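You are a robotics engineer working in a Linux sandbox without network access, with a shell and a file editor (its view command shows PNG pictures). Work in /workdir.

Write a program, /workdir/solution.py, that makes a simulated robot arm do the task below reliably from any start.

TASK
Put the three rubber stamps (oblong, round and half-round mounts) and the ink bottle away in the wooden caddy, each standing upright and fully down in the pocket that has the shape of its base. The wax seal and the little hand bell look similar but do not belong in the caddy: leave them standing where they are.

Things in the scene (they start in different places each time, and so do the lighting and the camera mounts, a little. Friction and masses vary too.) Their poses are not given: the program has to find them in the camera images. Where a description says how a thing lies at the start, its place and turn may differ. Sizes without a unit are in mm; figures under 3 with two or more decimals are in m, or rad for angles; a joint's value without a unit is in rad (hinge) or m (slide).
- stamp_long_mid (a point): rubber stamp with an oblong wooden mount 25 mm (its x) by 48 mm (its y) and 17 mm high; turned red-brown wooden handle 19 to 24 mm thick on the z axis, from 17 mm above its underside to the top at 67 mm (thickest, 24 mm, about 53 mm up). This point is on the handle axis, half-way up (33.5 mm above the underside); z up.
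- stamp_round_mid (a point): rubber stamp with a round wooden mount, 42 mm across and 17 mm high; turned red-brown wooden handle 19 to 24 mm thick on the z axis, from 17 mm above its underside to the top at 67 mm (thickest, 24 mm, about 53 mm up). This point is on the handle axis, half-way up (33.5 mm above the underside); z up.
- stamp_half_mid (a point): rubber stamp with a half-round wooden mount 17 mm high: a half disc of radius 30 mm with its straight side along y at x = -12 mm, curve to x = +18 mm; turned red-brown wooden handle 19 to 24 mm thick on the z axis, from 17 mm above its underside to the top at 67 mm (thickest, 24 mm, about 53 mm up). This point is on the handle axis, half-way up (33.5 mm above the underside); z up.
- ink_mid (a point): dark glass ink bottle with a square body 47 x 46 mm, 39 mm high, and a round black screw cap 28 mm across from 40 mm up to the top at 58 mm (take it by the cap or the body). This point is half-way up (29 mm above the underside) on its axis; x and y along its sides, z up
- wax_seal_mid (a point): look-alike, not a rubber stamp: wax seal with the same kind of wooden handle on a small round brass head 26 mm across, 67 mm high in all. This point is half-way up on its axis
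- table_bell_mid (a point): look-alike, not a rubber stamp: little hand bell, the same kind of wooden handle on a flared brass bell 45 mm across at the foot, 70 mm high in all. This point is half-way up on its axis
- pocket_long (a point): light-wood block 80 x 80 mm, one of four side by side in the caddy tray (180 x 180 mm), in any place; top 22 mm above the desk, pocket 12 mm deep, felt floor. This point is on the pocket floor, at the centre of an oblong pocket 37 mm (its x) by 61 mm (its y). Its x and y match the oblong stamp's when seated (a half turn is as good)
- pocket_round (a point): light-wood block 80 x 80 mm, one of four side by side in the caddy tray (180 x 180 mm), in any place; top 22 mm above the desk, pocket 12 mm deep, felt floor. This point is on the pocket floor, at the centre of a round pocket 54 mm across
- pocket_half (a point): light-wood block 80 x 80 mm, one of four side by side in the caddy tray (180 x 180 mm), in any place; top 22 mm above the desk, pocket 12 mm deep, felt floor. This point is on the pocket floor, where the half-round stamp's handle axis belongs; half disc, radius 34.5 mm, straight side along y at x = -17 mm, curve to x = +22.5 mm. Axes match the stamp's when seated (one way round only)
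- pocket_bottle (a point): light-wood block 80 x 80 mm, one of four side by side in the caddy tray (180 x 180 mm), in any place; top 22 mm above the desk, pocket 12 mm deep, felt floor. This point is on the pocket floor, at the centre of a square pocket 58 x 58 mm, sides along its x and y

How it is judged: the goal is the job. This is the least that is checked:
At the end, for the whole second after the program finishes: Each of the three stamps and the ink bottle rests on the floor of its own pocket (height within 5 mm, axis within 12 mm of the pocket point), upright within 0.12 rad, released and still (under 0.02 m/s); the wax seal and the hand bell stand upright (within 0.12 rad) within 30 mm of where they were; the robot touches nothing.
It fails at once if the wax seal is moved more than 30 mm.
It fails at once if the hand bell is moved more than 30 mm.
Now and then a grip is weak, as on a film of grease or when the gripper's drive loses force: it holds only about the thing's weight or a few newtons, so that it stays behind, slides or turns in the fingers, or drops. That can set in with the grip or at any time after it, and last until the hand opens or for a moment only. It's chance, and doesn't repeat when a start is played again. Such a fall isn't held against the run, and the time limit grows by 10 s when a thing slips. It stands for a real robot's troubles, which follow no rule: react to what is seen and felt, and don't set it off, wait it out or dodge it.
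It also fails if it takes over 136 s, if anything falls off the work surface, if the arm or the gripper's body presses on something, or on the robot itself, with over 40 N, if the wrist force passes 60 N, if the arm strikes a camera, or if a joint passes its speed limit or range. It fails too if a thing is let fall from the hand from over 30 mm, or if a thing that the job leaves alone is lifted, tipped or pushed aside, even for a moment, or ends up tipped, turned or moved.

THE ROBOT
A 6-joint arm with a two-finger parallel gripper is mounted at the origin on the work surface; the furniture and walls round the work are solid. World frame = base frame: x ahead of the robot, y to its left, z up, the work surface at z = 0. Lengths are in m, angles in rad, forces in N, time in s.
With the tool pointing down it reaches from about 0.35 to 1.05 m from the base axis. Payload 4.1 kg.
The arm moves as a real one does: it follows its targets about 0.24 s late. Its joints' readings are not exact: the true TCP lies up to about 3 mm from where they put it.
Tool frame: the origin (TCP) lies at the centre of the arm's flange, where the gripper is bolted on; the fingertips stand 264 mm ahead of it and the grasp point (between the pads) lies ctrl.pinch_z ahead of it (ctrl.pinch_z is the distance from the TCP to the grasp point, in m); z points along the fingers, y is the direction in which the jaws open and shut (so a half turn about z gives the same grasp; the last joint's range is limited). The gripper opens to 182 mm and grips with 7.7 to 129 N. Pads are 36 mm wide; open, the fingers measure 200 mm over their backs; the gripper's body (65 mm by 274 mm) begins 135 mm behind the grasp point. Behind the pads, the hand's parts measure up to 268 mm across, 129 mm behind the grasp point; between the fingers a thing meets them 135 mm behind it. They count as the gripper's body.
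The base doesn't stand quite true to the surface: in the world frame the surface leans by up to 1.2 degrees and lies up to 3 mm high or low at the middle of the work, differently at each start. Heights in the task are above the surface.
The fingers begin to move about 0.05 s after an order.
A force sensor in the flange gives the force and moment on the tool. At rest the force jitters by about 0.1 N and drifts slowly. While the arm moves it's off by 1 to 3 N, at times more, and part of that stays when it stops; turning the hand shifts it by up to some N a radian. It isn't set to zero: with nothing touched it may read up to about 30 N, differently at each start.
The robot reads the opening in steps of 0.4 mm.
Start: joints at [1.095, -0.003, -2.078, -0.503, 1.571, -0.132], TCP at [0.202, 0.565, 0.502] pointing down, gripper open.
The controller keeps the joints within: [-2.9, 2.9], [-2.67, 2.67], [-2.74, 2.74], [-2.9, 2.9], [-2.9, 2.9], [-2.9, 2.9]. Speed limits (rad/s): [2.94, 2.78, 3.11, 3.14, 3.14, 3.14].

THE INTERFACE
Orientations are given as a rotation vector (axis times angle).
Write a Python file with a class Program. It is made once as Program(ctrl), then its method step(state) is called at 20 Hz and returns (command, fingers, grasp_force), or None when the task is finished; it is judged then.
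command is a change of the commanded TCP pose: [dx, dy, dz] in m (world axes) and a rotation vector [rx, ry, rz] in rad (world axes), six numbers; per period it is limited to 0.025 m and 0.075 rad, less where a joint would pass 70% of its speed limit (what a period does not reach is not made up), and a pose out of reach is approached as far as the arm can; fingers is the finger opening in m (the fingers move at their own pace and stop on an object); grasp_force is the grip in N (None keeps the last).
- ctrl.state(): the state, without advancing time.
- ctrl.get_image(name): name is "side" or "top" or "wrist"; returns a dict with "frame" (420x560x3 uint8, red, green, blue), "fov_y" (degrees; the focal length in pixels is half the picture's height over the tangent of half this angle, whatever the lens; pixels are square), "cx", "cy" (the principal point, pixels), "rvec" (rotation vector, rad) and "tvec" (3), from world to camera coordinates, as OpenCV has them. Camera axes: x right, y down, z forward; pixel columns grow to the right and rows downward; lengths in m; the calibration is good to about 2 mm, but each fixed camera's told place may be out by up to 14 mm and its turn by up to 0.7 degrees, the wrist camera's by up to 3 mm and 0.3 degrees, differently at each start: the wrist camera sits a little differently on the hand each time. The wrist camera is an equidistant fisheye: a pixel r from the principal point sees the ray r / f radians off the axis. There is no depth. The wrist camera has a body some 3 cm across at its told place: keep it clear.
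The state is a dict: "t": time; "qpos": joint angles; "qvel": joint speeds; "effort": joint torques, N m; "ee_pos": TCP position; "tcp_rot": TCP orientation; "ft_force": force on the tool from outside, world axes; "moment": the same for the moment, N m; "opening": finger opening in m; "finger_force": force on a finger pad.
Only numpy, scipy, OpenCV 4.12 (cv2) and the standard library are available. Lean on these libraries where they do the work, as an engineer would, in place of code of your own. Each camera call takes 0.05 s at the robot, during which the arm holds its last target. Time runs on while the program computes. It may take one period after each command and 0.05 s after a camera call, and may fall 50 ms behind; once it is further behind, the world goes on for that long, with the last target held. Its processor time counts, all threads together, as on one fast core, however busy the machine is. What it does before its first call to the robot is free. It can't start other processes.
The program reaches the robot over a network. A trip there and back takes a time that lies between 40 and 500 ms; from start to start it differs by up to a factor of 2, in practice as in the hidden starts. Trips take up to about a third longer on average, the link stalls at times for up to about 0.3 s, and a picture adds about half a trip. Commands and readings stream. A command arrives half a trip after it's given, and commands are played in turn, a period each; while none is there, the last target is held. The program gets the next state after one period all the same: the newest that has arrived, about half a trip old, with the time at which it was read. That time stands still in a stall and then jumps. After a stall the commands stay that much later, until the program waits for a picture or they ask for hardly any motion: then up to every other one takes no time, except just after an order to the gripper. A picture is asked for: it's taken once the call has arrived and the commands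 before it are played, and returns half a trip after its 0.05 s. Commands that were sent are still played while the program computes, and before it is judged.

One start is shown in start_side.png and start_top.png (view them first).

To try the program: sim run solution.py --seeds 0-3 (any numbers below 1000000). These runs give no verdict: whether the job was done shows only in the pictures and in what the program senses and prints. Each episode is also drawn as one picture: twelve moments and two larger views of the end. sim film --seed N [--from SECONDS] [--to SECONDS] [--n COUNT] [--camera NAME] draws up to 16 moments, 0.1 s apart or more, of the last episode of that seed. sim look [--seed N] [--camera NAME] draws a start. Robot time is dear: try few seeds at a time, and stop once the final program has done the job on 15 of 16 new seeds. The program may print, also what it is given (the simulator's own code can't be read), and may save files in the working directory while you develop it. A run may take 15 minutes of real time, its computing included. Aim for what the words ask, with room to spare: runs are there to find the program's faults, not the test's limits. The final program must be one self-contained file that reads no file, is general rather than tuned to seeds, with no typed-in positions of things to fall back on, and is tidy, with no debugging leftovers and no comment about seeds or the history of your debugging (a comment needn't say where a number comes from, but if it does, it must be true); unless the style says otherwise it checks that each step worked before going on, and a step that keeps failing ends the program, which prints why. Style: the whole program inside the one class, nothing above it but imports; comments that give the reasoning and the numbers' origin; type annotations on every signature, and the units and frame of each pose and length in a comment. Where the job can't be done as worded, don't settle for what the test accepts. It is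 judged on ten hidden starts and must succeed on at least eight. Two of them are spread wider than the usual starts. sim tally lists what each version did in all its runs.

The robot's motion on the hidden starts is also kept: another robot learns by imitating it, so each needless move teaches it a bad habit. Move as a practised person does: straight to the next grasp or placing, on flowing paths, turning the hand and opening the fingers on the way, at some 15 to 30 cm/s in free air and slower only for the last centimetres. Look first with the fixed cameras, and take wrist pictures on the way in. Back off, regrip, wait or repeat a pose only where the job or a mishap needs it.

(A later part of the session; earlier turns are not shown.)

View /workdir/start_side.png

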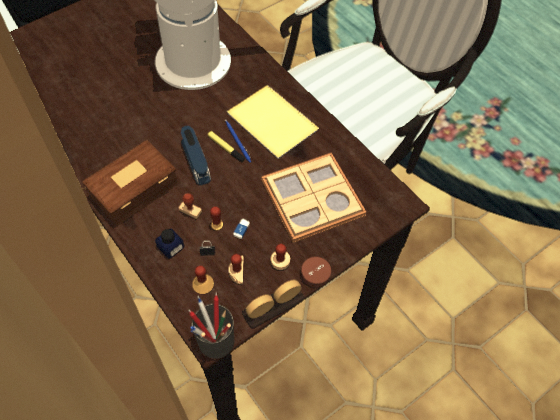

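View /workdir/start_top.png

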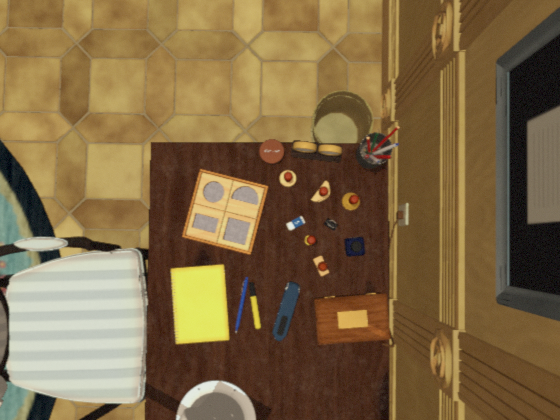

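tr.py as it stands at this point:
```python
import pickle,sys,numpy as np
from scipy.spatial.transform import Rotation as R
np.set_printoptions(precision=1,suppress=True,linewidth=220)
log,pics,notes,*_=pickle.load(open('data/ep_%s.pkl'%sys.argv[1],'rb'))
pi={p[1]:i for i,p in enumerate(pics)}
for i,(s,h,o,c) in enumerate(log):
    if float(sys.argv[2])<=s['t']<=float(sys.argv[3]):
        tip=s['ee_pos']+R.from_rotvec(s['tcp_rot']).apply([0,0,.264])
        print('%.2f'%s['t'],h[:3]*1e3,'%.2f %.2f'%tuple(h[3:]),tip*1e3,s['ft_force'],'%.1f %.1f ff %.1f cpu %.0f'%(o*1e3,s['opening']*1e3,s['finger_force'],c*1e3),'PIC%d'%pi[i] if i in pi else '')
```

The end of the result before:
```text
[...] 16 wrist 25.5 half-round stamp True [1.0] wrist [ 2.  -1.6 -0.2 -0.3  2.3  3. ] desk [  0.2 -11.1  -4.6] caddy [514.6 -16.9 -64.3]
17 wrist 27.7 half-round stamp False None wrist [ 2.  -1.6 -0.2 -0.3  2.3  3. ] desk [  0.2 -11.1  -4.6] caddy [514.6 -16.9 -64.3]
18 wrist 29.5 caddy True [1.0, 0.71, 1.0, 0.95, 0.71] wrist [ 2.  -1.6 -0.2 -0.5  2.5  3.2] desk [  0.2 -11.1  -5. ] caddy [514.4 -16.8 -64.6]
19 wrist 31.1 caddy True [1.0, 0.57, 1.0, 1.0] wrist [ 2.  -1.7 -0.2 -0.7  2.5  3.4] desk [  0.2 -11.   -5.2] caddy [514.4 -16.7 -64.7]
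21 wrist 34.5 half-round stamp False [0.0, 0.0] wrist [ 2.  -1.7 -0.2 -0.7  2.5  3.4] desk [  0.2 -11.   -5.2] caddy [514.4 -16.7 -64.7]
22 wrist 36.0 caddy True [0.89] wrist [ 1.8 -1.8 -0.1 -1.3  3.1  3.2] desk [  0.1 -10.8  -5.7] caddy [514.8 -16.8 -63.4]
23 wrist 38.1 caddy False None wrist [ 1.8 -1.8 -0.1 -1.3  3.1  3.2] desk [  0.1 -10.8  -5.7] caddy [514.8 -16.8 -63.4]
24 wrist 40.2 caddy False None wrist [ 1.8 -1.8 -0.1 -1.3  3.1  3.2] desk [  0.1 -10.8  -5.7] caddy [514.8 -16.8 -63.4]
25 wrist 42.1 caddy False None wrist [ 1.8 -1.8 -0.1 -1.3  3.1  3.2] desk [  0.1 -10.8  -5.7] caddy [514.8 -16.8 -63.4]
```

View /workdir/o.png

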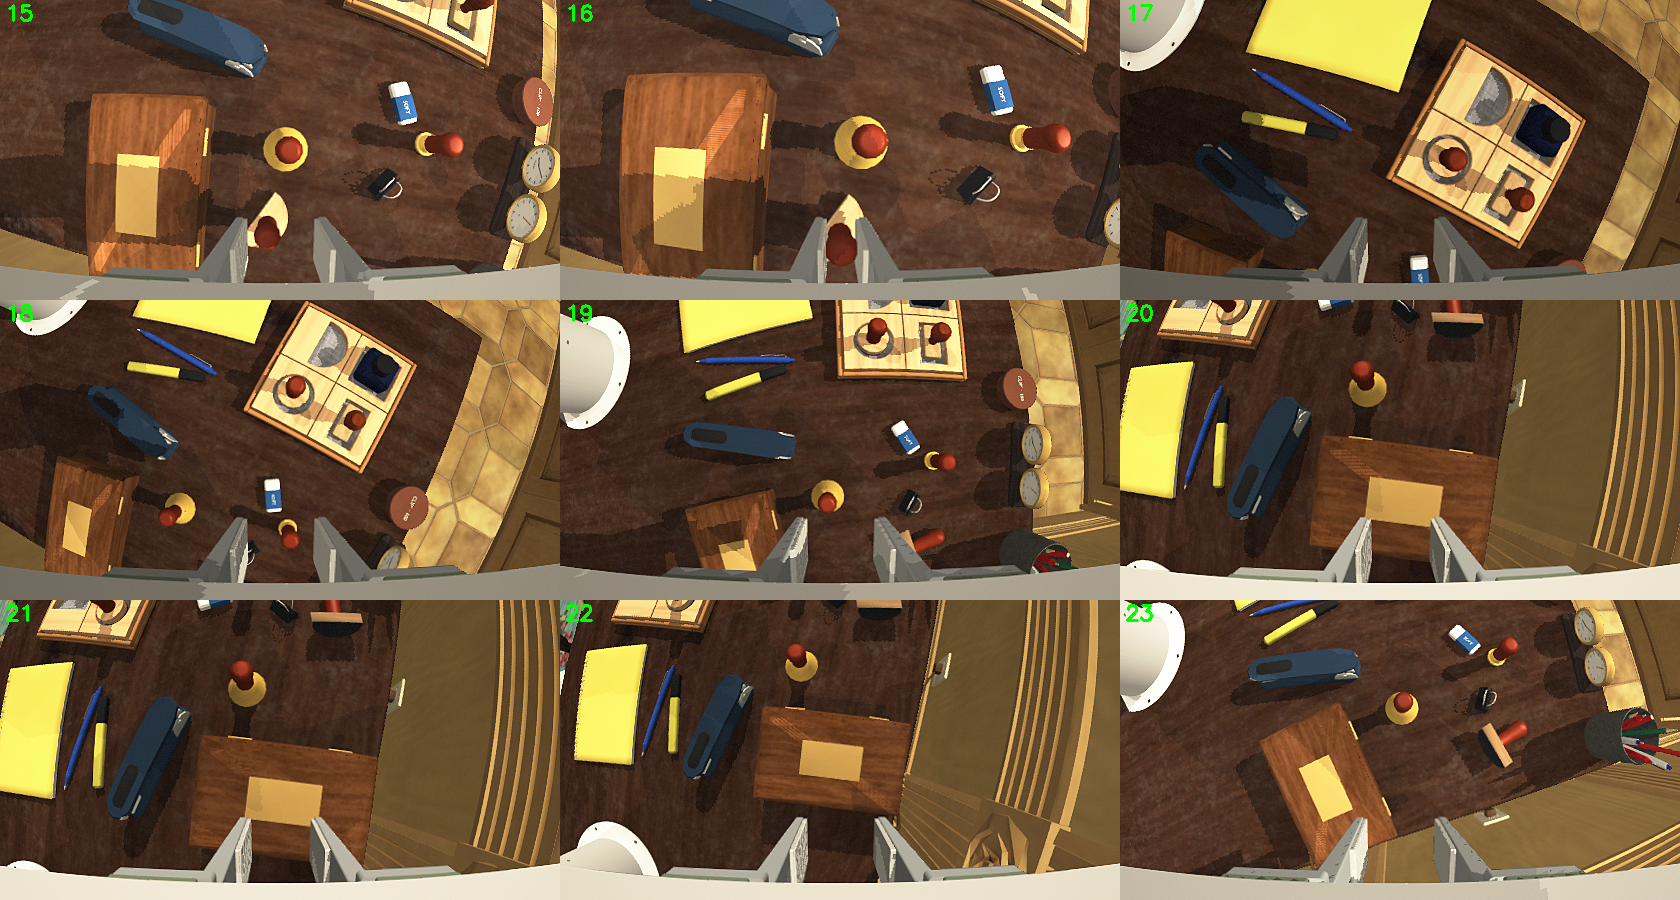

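```bash
cd /workdir && export OMP_NUM_THREADS=1 OPENBLAS_NUM_THREADS=1; sim film --seed 27 --from 30 --to 90 --n 16 --camera side; python3 tr.py 27 25 95 | awk 'NR%10==0 || /PIC/' | cut -c1-130
```

```text
picture: /workdir/pics/part_0_27.png
25.46 [ 525.8 -113.3  130.2] 0.97 0.00 [ 523.5 -113.5  128.3] [-1.7 -1.5  1.5] 52.0 52.1 ff 0.0 cpu 22 PIC16
26.11 [ 508.8 -124.1  192.9] 0.97 0.00 [ 524.1 -112.2  143.6] [-2.3 -2.1  0.8] 52.0 52.1 ff 0.0 cpu 1 
26.61 [ 427.9 -175.3  200.5] 0.97 0.00 [ 490.1 -137.9  205.1] [-2.1 -2.   2.7] 52.0 52.1 ff 0.0 cpu 0 
27.11 [ 427.9 -175.3  200.5] 0.97 0.00 [ 431.7 -173.4  202.5] [-2.2 -1.4  1.5] 52.0 52.1 ff 0.0 cpu 1 
27.26 [ 429.  -176.   200.5] 0.97 0.00 [ 429.5 -174.5  201.5] [-1.9 -1.7  1.2] 52.0 52.1 ff 0.0 cpu 22 PIC17
27.75 [ 473.3 -205.6  200.5] 0.97 0.00 [ 428.  -174.9  199.3] [-2.6 -0.5  1.1] 52.0 52.1 ff 0.0 cpu 0 
28.25 [ 538.5 -249.2  200.5] 0.97 0.00 [ 499.6 -222.8  198. ] [-1.2 -2.3  1. ] 52.0 52.1 ff 0.0 cpu 0 
28.75 [ 537.5 -248.8  200.5] 0.97 0.00 [ 537.1 -247.7  201. ] [-2.8 -1.6  1.4] 46.0 52.1 ff 0.0 cpu 754 PIC18
30.06 [ 499.  -235.3  182.6] 0.57 0.00 [ 533.  -247.7  201.5] [-1.7 -1.6  0.3] 46.0 46.0 ff 0.0 cpu 0 
30.56 [ 465.  -223.4  152.4] -0.03 0.00 [ 493.  -233.8  176.7] [-4.  -3.3  0.8] 46.0 46.0 ff 0.0 cpu 1 
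31.06 [ 432.6 -212.   120.5] -0.63 0.00 [ 460.5 -222.5  146.5] [-6.7 -3.9  1. ] 46.0 46.0 ff 0.0 cpu 0 
31.56 [ 412.9 -205.1   76.1] -1.04 0.00 [ 429.5 -212.3  114.6] [-10.1  -1.6   3.4] 46.0 46.0 ff 0.0 cpu 0 
32.06 [ 412.9 -205.1   61.5] -1.04 0.00 [ 418.  -207.8   71.7] [-10.2  -1.3   1.8] 46.0 46.0 ff 0.0 cpu 0 
32.46 [ 412.9 -205.2   60.1] -1.04 0.00 [ 414.5 -205.2   63.3] [-9.4 -1.7  1.4] 46.0 46.0 ff 0.0 cpu 42 PIC19
32.71 [ 412.8 -205.3   54.3] -1.04 0.00 [ 413.6 -205.2   62.5] [-9.7 -1.6  1.2] 46.0 46.0 ff 0.0 cpu 0 
33.21 [ 412.3 -205.8   24.6] -1.04 0.00 [ 412.9 -205.3   45.5] [-10.3  -1.2   1.3] 46.0 46.0 ff 0.0 cpu 0 
33.71 [ 411.9 -206.3    2.3] -1.04 0.00 [ 412.3 -206.4   16.3] [-10.1  -0.9   1.5] 46.0 46.0 ff 0.0 cpu 1 
34.21 [ 411.9 -206.3    1.5] -1.04 0.00 [ 412.2 -206.6    2.7] [-9.7 -1.1  1.9] 0.0 43.3 ff 0.2 cpu 0 
35.22 [ 411.9 -206.3   58.2] -1.04 0.00 [ 411.  -205.7    3.9] [-9.5 -1.4 -0.1] 0.0 21.4 ff 40.0 cpu 0 
35.72 [ 412.7 -204.5   99.6] -1.47 0.00 [ 408.2 -203.6   70.9] [-10.4  -1.8   1.4] 0.0 21.4 ff 40.0 cpu 0 
36.22 [ 418.  -191.5  119.4] -2.10 0.00 [ 406.7 -202.6  102.1] [-9.6  1.3  1.4] 0.0 21.4 ff 40.0 cpu 0 
36.72 [ 424.2 -176.6  103. ] -2.74 0.00 [ 413.5 -188.   113.7] [-9.6  5.2  1.6] 0.0 21.4 ff 40.0 cpu 0 
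37.22 [ 425.2 -174.1   69. ] -3.24 0.00 [ 422.  -180.7   96.1] [-6.8  6.1  1.9] 0.0 21.4 ff 40.0 cpu 0 
37.72 [ 425.2 -174.1   16.4] -3.24 0.00 [ 423.  -179.7   47.2] [-5.7  5.8  0.3] 0.0 21.4 ff 40.0 cpu 0 
38.22 [ 425.2 -174.1   16.4] -3.24 0.00 [ 424.2 -175.7   18.4] [-5.   5.4  1.3] 0.0 21.4 ff 40.0 cpu 0 
38.72 [ 425.2 -174.1    7.1] -3.24 0.00 [ 425.  -174.    14.4] [-5.1  5.7  1.1] 0.0 21.4 ff 40.0 cpu 0 
39.22 [ 425.2 -174.1    4.4] -3.24 0.00 [ 424.6 -173.7    5.6] [-5.5  5.4  1. ] 52.0 21.8 ff 16.0 cpu 0 
39.72 [ 425.2 -174.1   59.1] -3.24 0.00 [ 422.1 -172.2   13.9] [-5.3  4.8 -0. ] 52.0 52.1 ff 0.0 cpu 0 
40.22 [ 406.6 -172.6   94.2] -3.24 0.00 [ 420.4 -171.1   63.1] [-4.7  6.1  1.2] 52.0 52.1 ff 0.0 cpu 0 
40.72 [ 391.  -171.4  114.8] -3.24 0.00 [ 405.  -170.   109.6] [-5.1  6.   1.6] 52.0 52.1 ff 0.0 cpu 0 
41.12 [ 391.  -171.4  116.1] -3.24 0.00 [ 391.9 -170.8  115.3] [-5.2  5.9  1.2] 52.0 52.1 ff 0.0 cpu 18 PIC20
41.37 [ 391.  -171.4  123.4] -3.24 0.00 [ 390.8 -171.3  115.3] [-5.2  6.   1.4] 52.0 52.1 ff 0.0 cpu 0 
41.87 [ 399.8 -192.7  196.9] -3.24 0.00 [ 385.3 -167.7  142.8] [-5.2  6.4 -0.3] 52.0 52.1 ff 0.0 cpu 0 
42.37 [ 421.6 -245.3  199.5] -3.24 0.00 [ 409.  -217.   198.6] [-4.8  6.5  1.4] 52.0 52.1 ff 0.0 cpu 0 
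42.82 [ 421.9 -244.1  199.5] -3.24 0.00 [ 420.3 -243.9  199.9] [-5.4  6.   0.8] 52.0 52.1 ff 0.0 cpu 19 PIC21
43.01 [ 422.4 -241.6  199.5] -3.23 0.00 [ 421.1 -244.7  200.3] [-5.5  6.1  1.3] 52.0 52.1 ff 0.0 cpu 0 
43.51 [ 437.6 -165.4  199.5] -2.91 0.00 [ 428.4 -230.3  204. ] [-5.   4.1  2. ] 52.0 52.1 ff 0.0 cpu 0 
44.01 [ 447.6 -114.9  199.5] -2.72 0.00 [ 446.2 -144.2  204.1] [-6.6  5.9  1.4] 52.0 52.1 ff 0.0 cpu 0 
44.36 [ 447.6 -116.1  199.4] -2.72 0.00 [ 448.  -116.7  201. ] [-7.5  5.2  1.4] 46.0 52.1 ff 0.0 cpu 684 PIC22
45.24 [ 447.5 -125.8  191.2] -2.75 0.00 [ 447.3 -114.8  200.3] [-7.9  5.   1.1] 46.0 49.4 ff 0.0 cpu 0 
45.74 [ 447.3 -164.8  104.2] -3.10 0.00 [ 448.8 -134.5  169.8] [-7.5  6.   2.2] 46.0 46.0 ff 0.0 cpu 0 
46.24 [ 447.3 -167.4   64.6] -3.16 0.00 [ 446.8 -162.2   86.6] [-5.   5.7  1.1] 46.0 46.0 ff 0.0 cpu 0 
46.64 [ 447.3 -167.4   63.2] -3.16 0.00 [ 447.  -165.8   66.3] [-6.4  5.7  1.5] 46.0 46.0 ff 0.0 cpu 35 PIC23
46.88 [ 447.4 -167.3   57.5] -3.16 0.00 [ 447.2 -167.2   65.9] [-5.6  6.   1.7] 46.0 46.0 ff 0.0 cpu 0 
47.38 [ 447.6 -167.2   28.1] -3.16 0.00 [ 446.9 -167.2   48.8] [-6.2  6.2  2.5] 46.0 46.0 ff 0.0 cpu 0 
47.88 [ 447.7 -167.1    6.1] -3.16 0.00 [ 447.1 -167.3   19.9] [-5.7  5.8  1.7] 46.0 46.0 ff 0.0 cpu 0 
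48.38 [ 447.7 -167.1    5.3] -3.16 0.00 [ 447.3 -167.4    6.5] [-5.5  5.8  1.8] 0.0 43.3 ff 0.0 cpu 0 
49.22 [ 447.7 -167.1   63.9] -3.16 0.00 [ 446.3 -166.8    7.6] [-5.3  5.3  0.3] 0.0 22.6 ff 8.9 cpu 0 
49.72 [ 444.2 -157.7  122.5] -3.16 0.00 [ 443.  -164.9   92.6] [-6.5  5.8  1.9] 0.0 21.8 ff 40.0 cpu 0 
50.22 [ 443.2 -155.    39.3] -3.16 0.00 [ 448.  -159.9  103.2] [-5.3  6.5  0.6] 0.0 21.8 ff 40.0 cpu 0 
50.72 [ 443.2 -155.    24.5] -3.16 0.00 [ 443.7 -156.7   32. ] [-6.   6.   0.4] 0.0 21.8 ff 40.0 cpu 0 
51.22 [ 443.2 -155.    18. ] -3.16 0.00 [ 443.5 -155.3   25.4] [-5.5  5.7  1.2] 0.0 21.8 ff 40.0 cpu 0 
51.72 [ 443.2 -155.    12.5] -3.16 0.00 [ 442.8 -154.8   15.8] [-5.2  5.4  0.9] 0.0 21.8 ff 40.0 cpu 0 
52.22 [ 443.2 -155.    52. ] -3.16 0.00 [ 443. -155.   14.] [-4.4  5.4  1.7] 52.0 51.7 ff 0.0 cpu 0 
52.72 [ 435.8 -154.8   82.7] -3.16 0.00 [ 438.2 -152.3   61.7] [-5.6  6.3  1.7] 52.0 52.1 ff 0.0 cpu 0 
53.22 [ 391.6 -153.5  114. ] -3.16 0.00 [ 423.3 -151.7   99.7] [-5.1  5.9  1.1] 52.0 52.1 ff 0.0 cpu 0 
53.72 [ 390.1 -153.5  115. ] -3.16 0.00 [ 392.7 -152.6  116.4] [-5.8  6.   1. ] 52.0 52.1 ff 0.0 cpu 0 
53.82 [ 390.1 -153.5  116.3] -3.16 0.00 [ 391.  -152.9  115.7] [-5.3  5.8  1.2] 52.0 52.1 ff 0.0 cpu 15 PIC24
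54.37 [ 391.3 -156.5  176.8] -3.16 0.00 [ 384.1 -149.8  117.4] [-5.7  6.8 -0.6] 52.0 52.1 ff 0.0 cpu 0 
54.87 [ 418.7 -222.5  199.6] -3.16 0.00 [ 394.7 -168.8  188.5] [-6.8  9.3  0.5] 52.0 52.1 ff 0.0 cpu 0 
55.37 [ 420.7 -227.4  199.6] -3.16 0.00 [ 417.7 -224.1  198.4] [-5.5  5.6  1.6] 52.0 52.1 ff 0.0 cpu 1 
55.47 [ 420.9 -226.2  199.6] -3.16 0.00 [ 418.9 -225.6  199.5] [-5.3  5.5  1.6] 52.0 52.1 ff 0.0 cpu 15 PIC25
56.01 [ 431.1 -174.7  199.6] -2.96 0.00 [ 420.9 -225.6  200.4] [-6.   4.7  0.4] 52.0 52.1 ff 0.0 cpu 0 
56.51 [446.6 -96.9 199.6] -2.64 0.00 [ 440.4 -151.1  204.3] [-8.5  6.2  2.3] 52.0 52.1 ff 0.0 cpu 0 
57.01 [446.6 -96.9 199.6] -2.64 0.00 [447.1 -98.8 201.1] [-7.7  5.4  1.8] 52.0 52.1 ff 0.0 cpu 0 
57.06 [446.6 -98.1 199.5] -2.64 0.00 [447.  -98.3 200.9] [-7.5  5.6  1.2] 46.0 52.1 ff 0.0 cpu 701 PIC26
58.27 [ 446.5 -133.   148.3] -2.88 0.00 [ 447.2 -100.9  196.6] [-7.2  5.5  2.4] 46.0 46.0 ff 0.0 cpu 0 
58.77 [ 446.4 -155.2   81.3] -3.15 0.00 [ 446.9 -141.1  124.6] [-5.6  5.6  1.4] 46.0 46.0 ff 0.0 cpu 0 
59.27 [ 446.4 -155.2   71.2] -3.15 0.00 [ 445.5 -152.3   75. ] [-5.6  6.6  1.4] 46.0 46.0 ff 0.0 cpu 0 
59.42 [ 446.4 -155.2   69.9] -3.15 0.00 [ 445.9 -153.9   72.8] [-6.1  5.8  0.9] 46.0 46.0 ff 0.0 cpu 32 PIC27
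59.91 [ 446.5 -155.1   49.5] -3.15 0.00 [ 446.9 -155.5   69.6] [-5.6  5.9  2.1] 46.0 46.0 ff 0.0 cpu 0 
60.41 [ 446.6 -155.    20.3] -3.15 0.00 [ 446.1 -155.1   41.1] [-5.4  5.7  1.7] 46.0 46.0 ff 0.0 cpu 0 
60.91 [ 446.7 -154.9    9.3] -3.15 0.00 [ 445.9 -155.    14.8] [-5.2  5.8  1.9] 46.0 46.0 ff 0.0 cpu 0 
62.09 [ 446.7 -154.9   13.7] -3.15 0.00 [ 446.4 -155.3   10.1] [-5.1  5.6  4.8] 0.0 21.8 ff 40.0 cpu 0 
62.59 [ 446.4 -153.4  114.7] -3.15 0.00 [ 439.2 -151.3   31. ] [-6.2  7.4 -1.5] 0.0 21.8 ff 40.0 cpu 0 
63.09 [ 442.8 -134.4   95.4] -3.15 0.00 [ 440.7 -148.1  121.8] [-5.6  5.6  1.1] 0.0 21.8 ff 40.0 cpu 0 
63.59 [ 442.8 -134.3   30.6] -3.15 0.00 [ 444.4 -136.4   67.7] [-5.   5.9  0.7] 0.0 21.8 ff 40.0 cpu 1 
64.09 [ 442.8 -134.3   27.8] -3.15 0.00 [ 442.9 -134.9   30.9] [-5.1  6.1  0.8] 0.0 21.8 ff 40.0 cpu 2 
64.59 [ 442.8 -134.3   18.4] -3.15 0.00 [ 442.6 -134.3   25.7] [-5.9  6.3  1. ] 0.0 21.8 ff 40.0 cpu 0 
65.09 [ 442.8 -134.3   18. ] -3.15 0.00 [ 442.2 -134.1   17.6] [-5.7  5.8  1.8] 52.0 25.3 ff 0.0 cpu 0 
65.59 [ 442.8 -134.3   74.7] -3.15 0.00 [ 437.5 -131.7   30.9] [-5.4  6.   1. ] 52.0 52.1 ff 0.0 cpu 0 
66.09 [ 410.6 -133.6  102. ] -3.15 0.00 [ 437.8 -131.9   77.6] [-5.4  5.7  0.9] 52.0 52.1 ff 0.0 cpu 1 
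66.59 [ 389.7 -133.2  115.2] -3.15 0.00 [ 406.  -131.1  113.8] [-6.   6.2  1.5] 52.0 52.1 ff 0.0 cpu 0 
66.99 [ 389.7 -133.2  116.5] -3.15 0.00 [ 390.6 -132.7  116. ] [-5.3  5.9  1.2] 52.0 52.1 ff 0.0 cpu 18 PIC28
67.24 [ 389.7 -133.2  123.9] -3.15 0.00 [ 389.5 -133.1  115.8] [-5.1  5.7  0.9] 52.0 52.1 ff 0.0 cpu 0 
67.74 [ 411.  -142.   197.1] -3.15 0.00 [ 383.9 -130.   143.1] [-6.   7.1  0. ] 52.0 52.1 ff 0.0 cpu 0 
68.24 [ 463.6 -163.8  199.7] -3.15 0.00 [ 428.2 -154.7  196.6] [-5.4  6.2  0.4] 52.0 52.1 ff 0.0 cpu 0 
68.74 [ 462.9 -162.8  199.7] -3.15 0.00 [ 461.2 -163.7  200.2] [-5.6  6.1  1.2] 52.0 52.1 ff 0.0 cpu 17 PIC29
69.38 [ 423.5 -103.8  199.7] -2.86 0.00 [ 459.8 -153.4  204.4] [-5.3  5.9  2.2] 52.0 52.1 ff 0.0 cpu 0 
69.88 [389.7 -53.2 199.7] -2.63 0.00 [412.1 -82.9 204.3] [-8.3  5.8  0.8] 52.0 52.1 ff 0.0 cpu 0 
70.33 [390.3 -53.9 199.7] -2.62 -0.00 [390.9 -54.2 201.1] [-8.1  5.2  1.3] 46.0 52.1 ff 0.0 cpu 626 PIC30
71.11 [391.1 -54.9 199.6] -2.61 -0.00 [389.4 -53.2 200.5] [-7.8  5.4  1.3] 46.0 52.1 ff 0.0 cpu 0 
71.61 [410.4 -79.  182.1] -2.15 -0.07 [395.6 -57.9 199.1] [-9.2  5.7  2.9] 46.0 46.0 ff 0.0 cpu 0 
72.11 [424.8 -97.  158.4] -1.55 -0.17 [408.6 -78.  171. ] [-10.2   2.4   0.1] 46.0 46.0 ff 0.0 cpu 0 
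72.61 [ 437.5 -112.9  135.2] -0.94 -0.26 [423.8 -95.6 149. ] [-11.4   1.    1.6] 46.0 46.0 ff 0.0 cpu 0 
73.11 [ 450.8 -129.5  107.7] -0.35 -0.35 [ 437.1 -115.   126.4] [-9.3 -2.7  1. ] 46.0 46.0 ff 0.0 cpu 0 
73.61 [ 455.1 -134.8   71.6] -0.02 -0.40 [ 446.8 -129.    94.4] [-6.9 -3.2  2.3] 46.0 46.0 ff 0.0 cpu 1 
74.11 [ 455.1 -134.8   64.4] -0.02 -0.40 [ 454.5 -134.2   67.3] [-6.5 -4.1  1.2] 46.0 46.0 ff 0.0 cpu 0 
74.16 [ 454.5 -134.8   63.2] -0.02 -0.40 [ 455.  -134.5   66.6] [-6.4 -3.8  1.1] 46.0 46.0 ff 0.0 cpu 31 PIC31
74.76 [ 443.7 -134.5   38.7] -0.02 -0.40 [ 454.8 -134.8   59. ] [-6.1 -3.8  1.2] 46.0 46.0 ff 0.0 cpu 0 
75.26 [ 432.4 -134.1   13.3] -0.02 -0.40 [ 441.2 -131.9   30.9] [-7.3 -3.7  1.9] 46.0 46.0 ff 0.0 cpu 0 
75.76 [ 430.5 -134.1    9.2] -0.02 -0.40 [ 431.4 -134.    11.1] [-6.4 -3.3  1.3] 0.0 46.0 ff 0.0 cpu 0 
77.80 [ 430.5 -134.1   33.4] -0.02 -0.40 [ 431.1 -134.1    9.8] [-5.  -4.8  4.7] 0.0 21.8 ff 40.0 cpu 0 
78.30 [ 430.5 -134.1  118.1] 0.02 -0.34 [ 424.5 -131.5   64. ] [-5.7 -4.   0.5] 0.0 21.8 ff 40.0 cpu 0 
78.80 [ 430.9 -133.6  139.3] 0.22 -0.02 [ 429.7 -136.3  124.3] [-5.6 -3.8  0.5] 0.0 21.8 ff 40.0 cpu 0 
79.30 [ 432.1 -131.9  155.7] 0.43 0.31 [ 429.2 -134.4  142.6] [-4.4 -2.2  0.1] 0.0 21.8 ff 40.0 cpu 1 
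79.80 [ 434.8 -128.3  143.6] 0.64 0.64 [ 432.3 -130.8  153.2] [-3.8 -1.8  0.8] 0.0 21.8 ff 40.0 cpu 0 
80.30 [ 435.2 -127.7  124.2] 0.84 0.97 [ 433.9 -127.7  137. ] [-2.9 -1.4  1. ] 0.0 21.8 ff 40.0 cpu 0 
80.80 [ 435.2 -127.6   74.6] 0.93 1.10 [ 435.5 -128.8  117.9] [-0.4 -0.8  2.1] 0.0 21.8 ff 40.0 cpu 0 
81.30 [ 435.2 -127.6   54.2] 0.93 1.10 [ 437.5 -131.4   68.1] [-1.2 -0.4  1.9] 0.0 21.8 ff 40.0 cpu 0 
81.80 [ 435.2 -127.6   54.2] 0.93 1.10 [ 440.1 -132.9   59.8] [-1.2 -0.6  1.5] 0.0 21.8 ff 40.0 cpu 0 
82.30 [ 435.2 -127.6   54.2] 0.93 1.10 [ 440.2 -132.8   59.4] [-0.7 -0.6  1.6] 0.0 21.8 ff 40.0 cpu 1 
82.80 [ 435.7 -128.2   54.7] 0.93 1.10 [ 439.  -131.3   58.1] [-1.3 -0.5  2.1] 0.0 21.8 ff 40.0 cpu 0 
83.30 [ 435.2 -127.6   49.5] 0.93 1.10 [ 435.7 -127.9   54.5] [-0.8 -0.6  1.5] 0.0 21.8 ff 40.0 cpu 0 
83.80 [ 435.2 -127.6   46.9] 0.93 1.10 [ 435.7 -127.7   46.9] [-2.2 -0.4 11.7] 0.0 21.8 ff 40.0 cpu 0 
84.30 [ 435.2 -127.6   86.4] 0.93 1.10 [ 435.3 -126.8   47.3] [-1.1 -0.5  0.9] 52.0 51.7 ff 0.0 cpu 0 
84.80 [ 435.  -127.9  112. ] 0.93 1.08 [ 433.3 -123.3   97.6] [-0.1 -0.   2.6] 52.0 52.1 ff 0.0 cpu 0 
85.30 [ 432.5 -131.8  112.9] 0.93 0.78 [ 434.5 -137.4  113.3] [-1.  -0.4  1.7] 52.0 52.1 ff 0.0 cpu 0 
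85.80 [ 429.5 -136.4  113.9] 0.93 0.44 [ 431.  -140.1  114. ] [-0.8 -1.   1.3] 52.0 52.1 ff 0.0 cpu 0 
86.30 [ 426.6 -140.8  114.9] 0.93 0.11 [ 424.5 -141.1  111.5] [-1.7 -1.3  0.8] 52.0 52.1 ff 0.0 cpu 0 
86.80 [ 425.7 -142.2  115.2] 0.93 0.00 [ 424.4 -145.5  116.4] [-2.  -1.3  2.1] 52.0 52.1 ff 0.0 cpu 0 
87.10 [ 425.1 -142.1  114. ] 0.93 0.00 [ 425.4 -143.4  115.7] [-1.9 -1.5  1.2] 52.0 52.1 ff 0.0 cpu 14 PIC32
87.45 [ 422.9 -141.8   92.1] 0.93 0.00 [ 425.6 -142.3  115.1] [-1.8 -1.4  1.5] 52.0 52.1 ff 0.0 cpu 0 
87.50 [ 422.7 -141.7   82.4] 0.93 0.00 [ 425.5 -142.2  114.8] [-1.6 -2.1  1.9] 52.0 52.1 ff 0.0 cpu 24 PIC33
88.10 [ 422.5 -141.8   31.4] 0.93 0.00 [ 426.  -142.6   65.8] [-2.4 -0.3  1.4] 52.0 52.1 ff 0.0 cpu 0 
88.60 [ 422.5 -141.8   29.5] 0.93 0.00 [ 423.4 -141.2   30.6] [-1.6 -1.9  1.3] 0.0 52.1 ff 0.0 cpu 0 
88.80 [ 422.5 -141.8   31. ] 0.93 0.00 [ 423.5 -141.3   30.5] [-2.  -2.3  1.8] 0.0 21.8 ff 15.9 cpu 14 PIC34
89.25 [ 422.5 -141.8   74.5] 0.93 0.00 [ 423.4 -141.2   30.7] [-0.9 -2.3  1.8] 0.0 21.8 ff 15.9 cpu 0 
89.75 [468.9 -92.  128.8] 0.93 0.00 [ 422.2 -137.5   94.2] [-2.8 -2.2  1.5] 0.0 21.8 ff 15.9 cpu 0 
90.25 [557.    2.5 118.4] 0.93 0.00 [492.7 -66.6 126.5] [-3.1 -1.6 -0.3] 0.0 21.8 ff 15.9 cpu 1 
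90.70 [569.9  16.2  68.7] 0.93 0.00 [556.2   4.1 102.6] [-2.5 -1.6  0.5] 0.0 21.8 ff 15.9 cpu 29 PIC35
90.89 [569.9  16.2  68.7] 0.93 0.00 [563.2  11.4  78.8] [-2.3 -1.2 -0.3] 0.0 21.8 ff 15.9 cpu 0 
91.39 [569.2  16.4  55.9] 0.93 0.00 [568.2  16.2  68.3] [-2.3 -1.4  1.2] 0.0 21.8 ff 15.9 cpu 0 
91.89 [568.7  16.6  44.8] 0.93 0.00 [573.5  16.   51.9] [-1.2 -1.8  1.2] 0.0 21.8 ff 15.9 cpu 0 
92.39 [568.5  16.2  60.2] 0.93 0.00 [569.2  16.6  45.4] [-1.8 -1.8  1.1] 52.0 49.4 ff 0.0 cpu 0 
92.69 [559.8 -17.2  94.8] 0.94 0.00 [564.6  17.1  52.2] [-1.7 -2.2 -0.4] 52.0 52.1 ff 0.0 cpu 26 PIC36
93.04 [546.3 -68.8  98.7] 0.96 0.00 [560.5  -0.   86.7] [-1.5 -0.7  1.1] 52.0 52.1 ff 0.0 cpu 0 
93.54 [ 511.6 -201.4   98.6] 1.02 0.00 [ 542.6 -108.2  102.4] [-1.9 -1.8  1.6] 52.0 52.1 ff 0.0 cpu 0 
94.04 [ 476.8 -334.1   98.6] 1.07 0.00 [ 502.8 -238.4  101. ] [-1.9 -0.7  0.6] 52.0 52.1 ff 0.0 cpu 1 
94.54 [ 458.1 -405.5   51.6] 1.10 0.00 [ 468.4 -365.7   94.5] [-1.7 -2.7  0.9] 52.0 52.1 ff 0.0 cpu 0 
94.59 [ 458.1 -405.5   45.5] 1.10 0.00 [ 465.5 -374.7   90.6] [-2.  -1.2  1.8] 52.0 52.1 ff 0.0 cpu 13 PIC37
```

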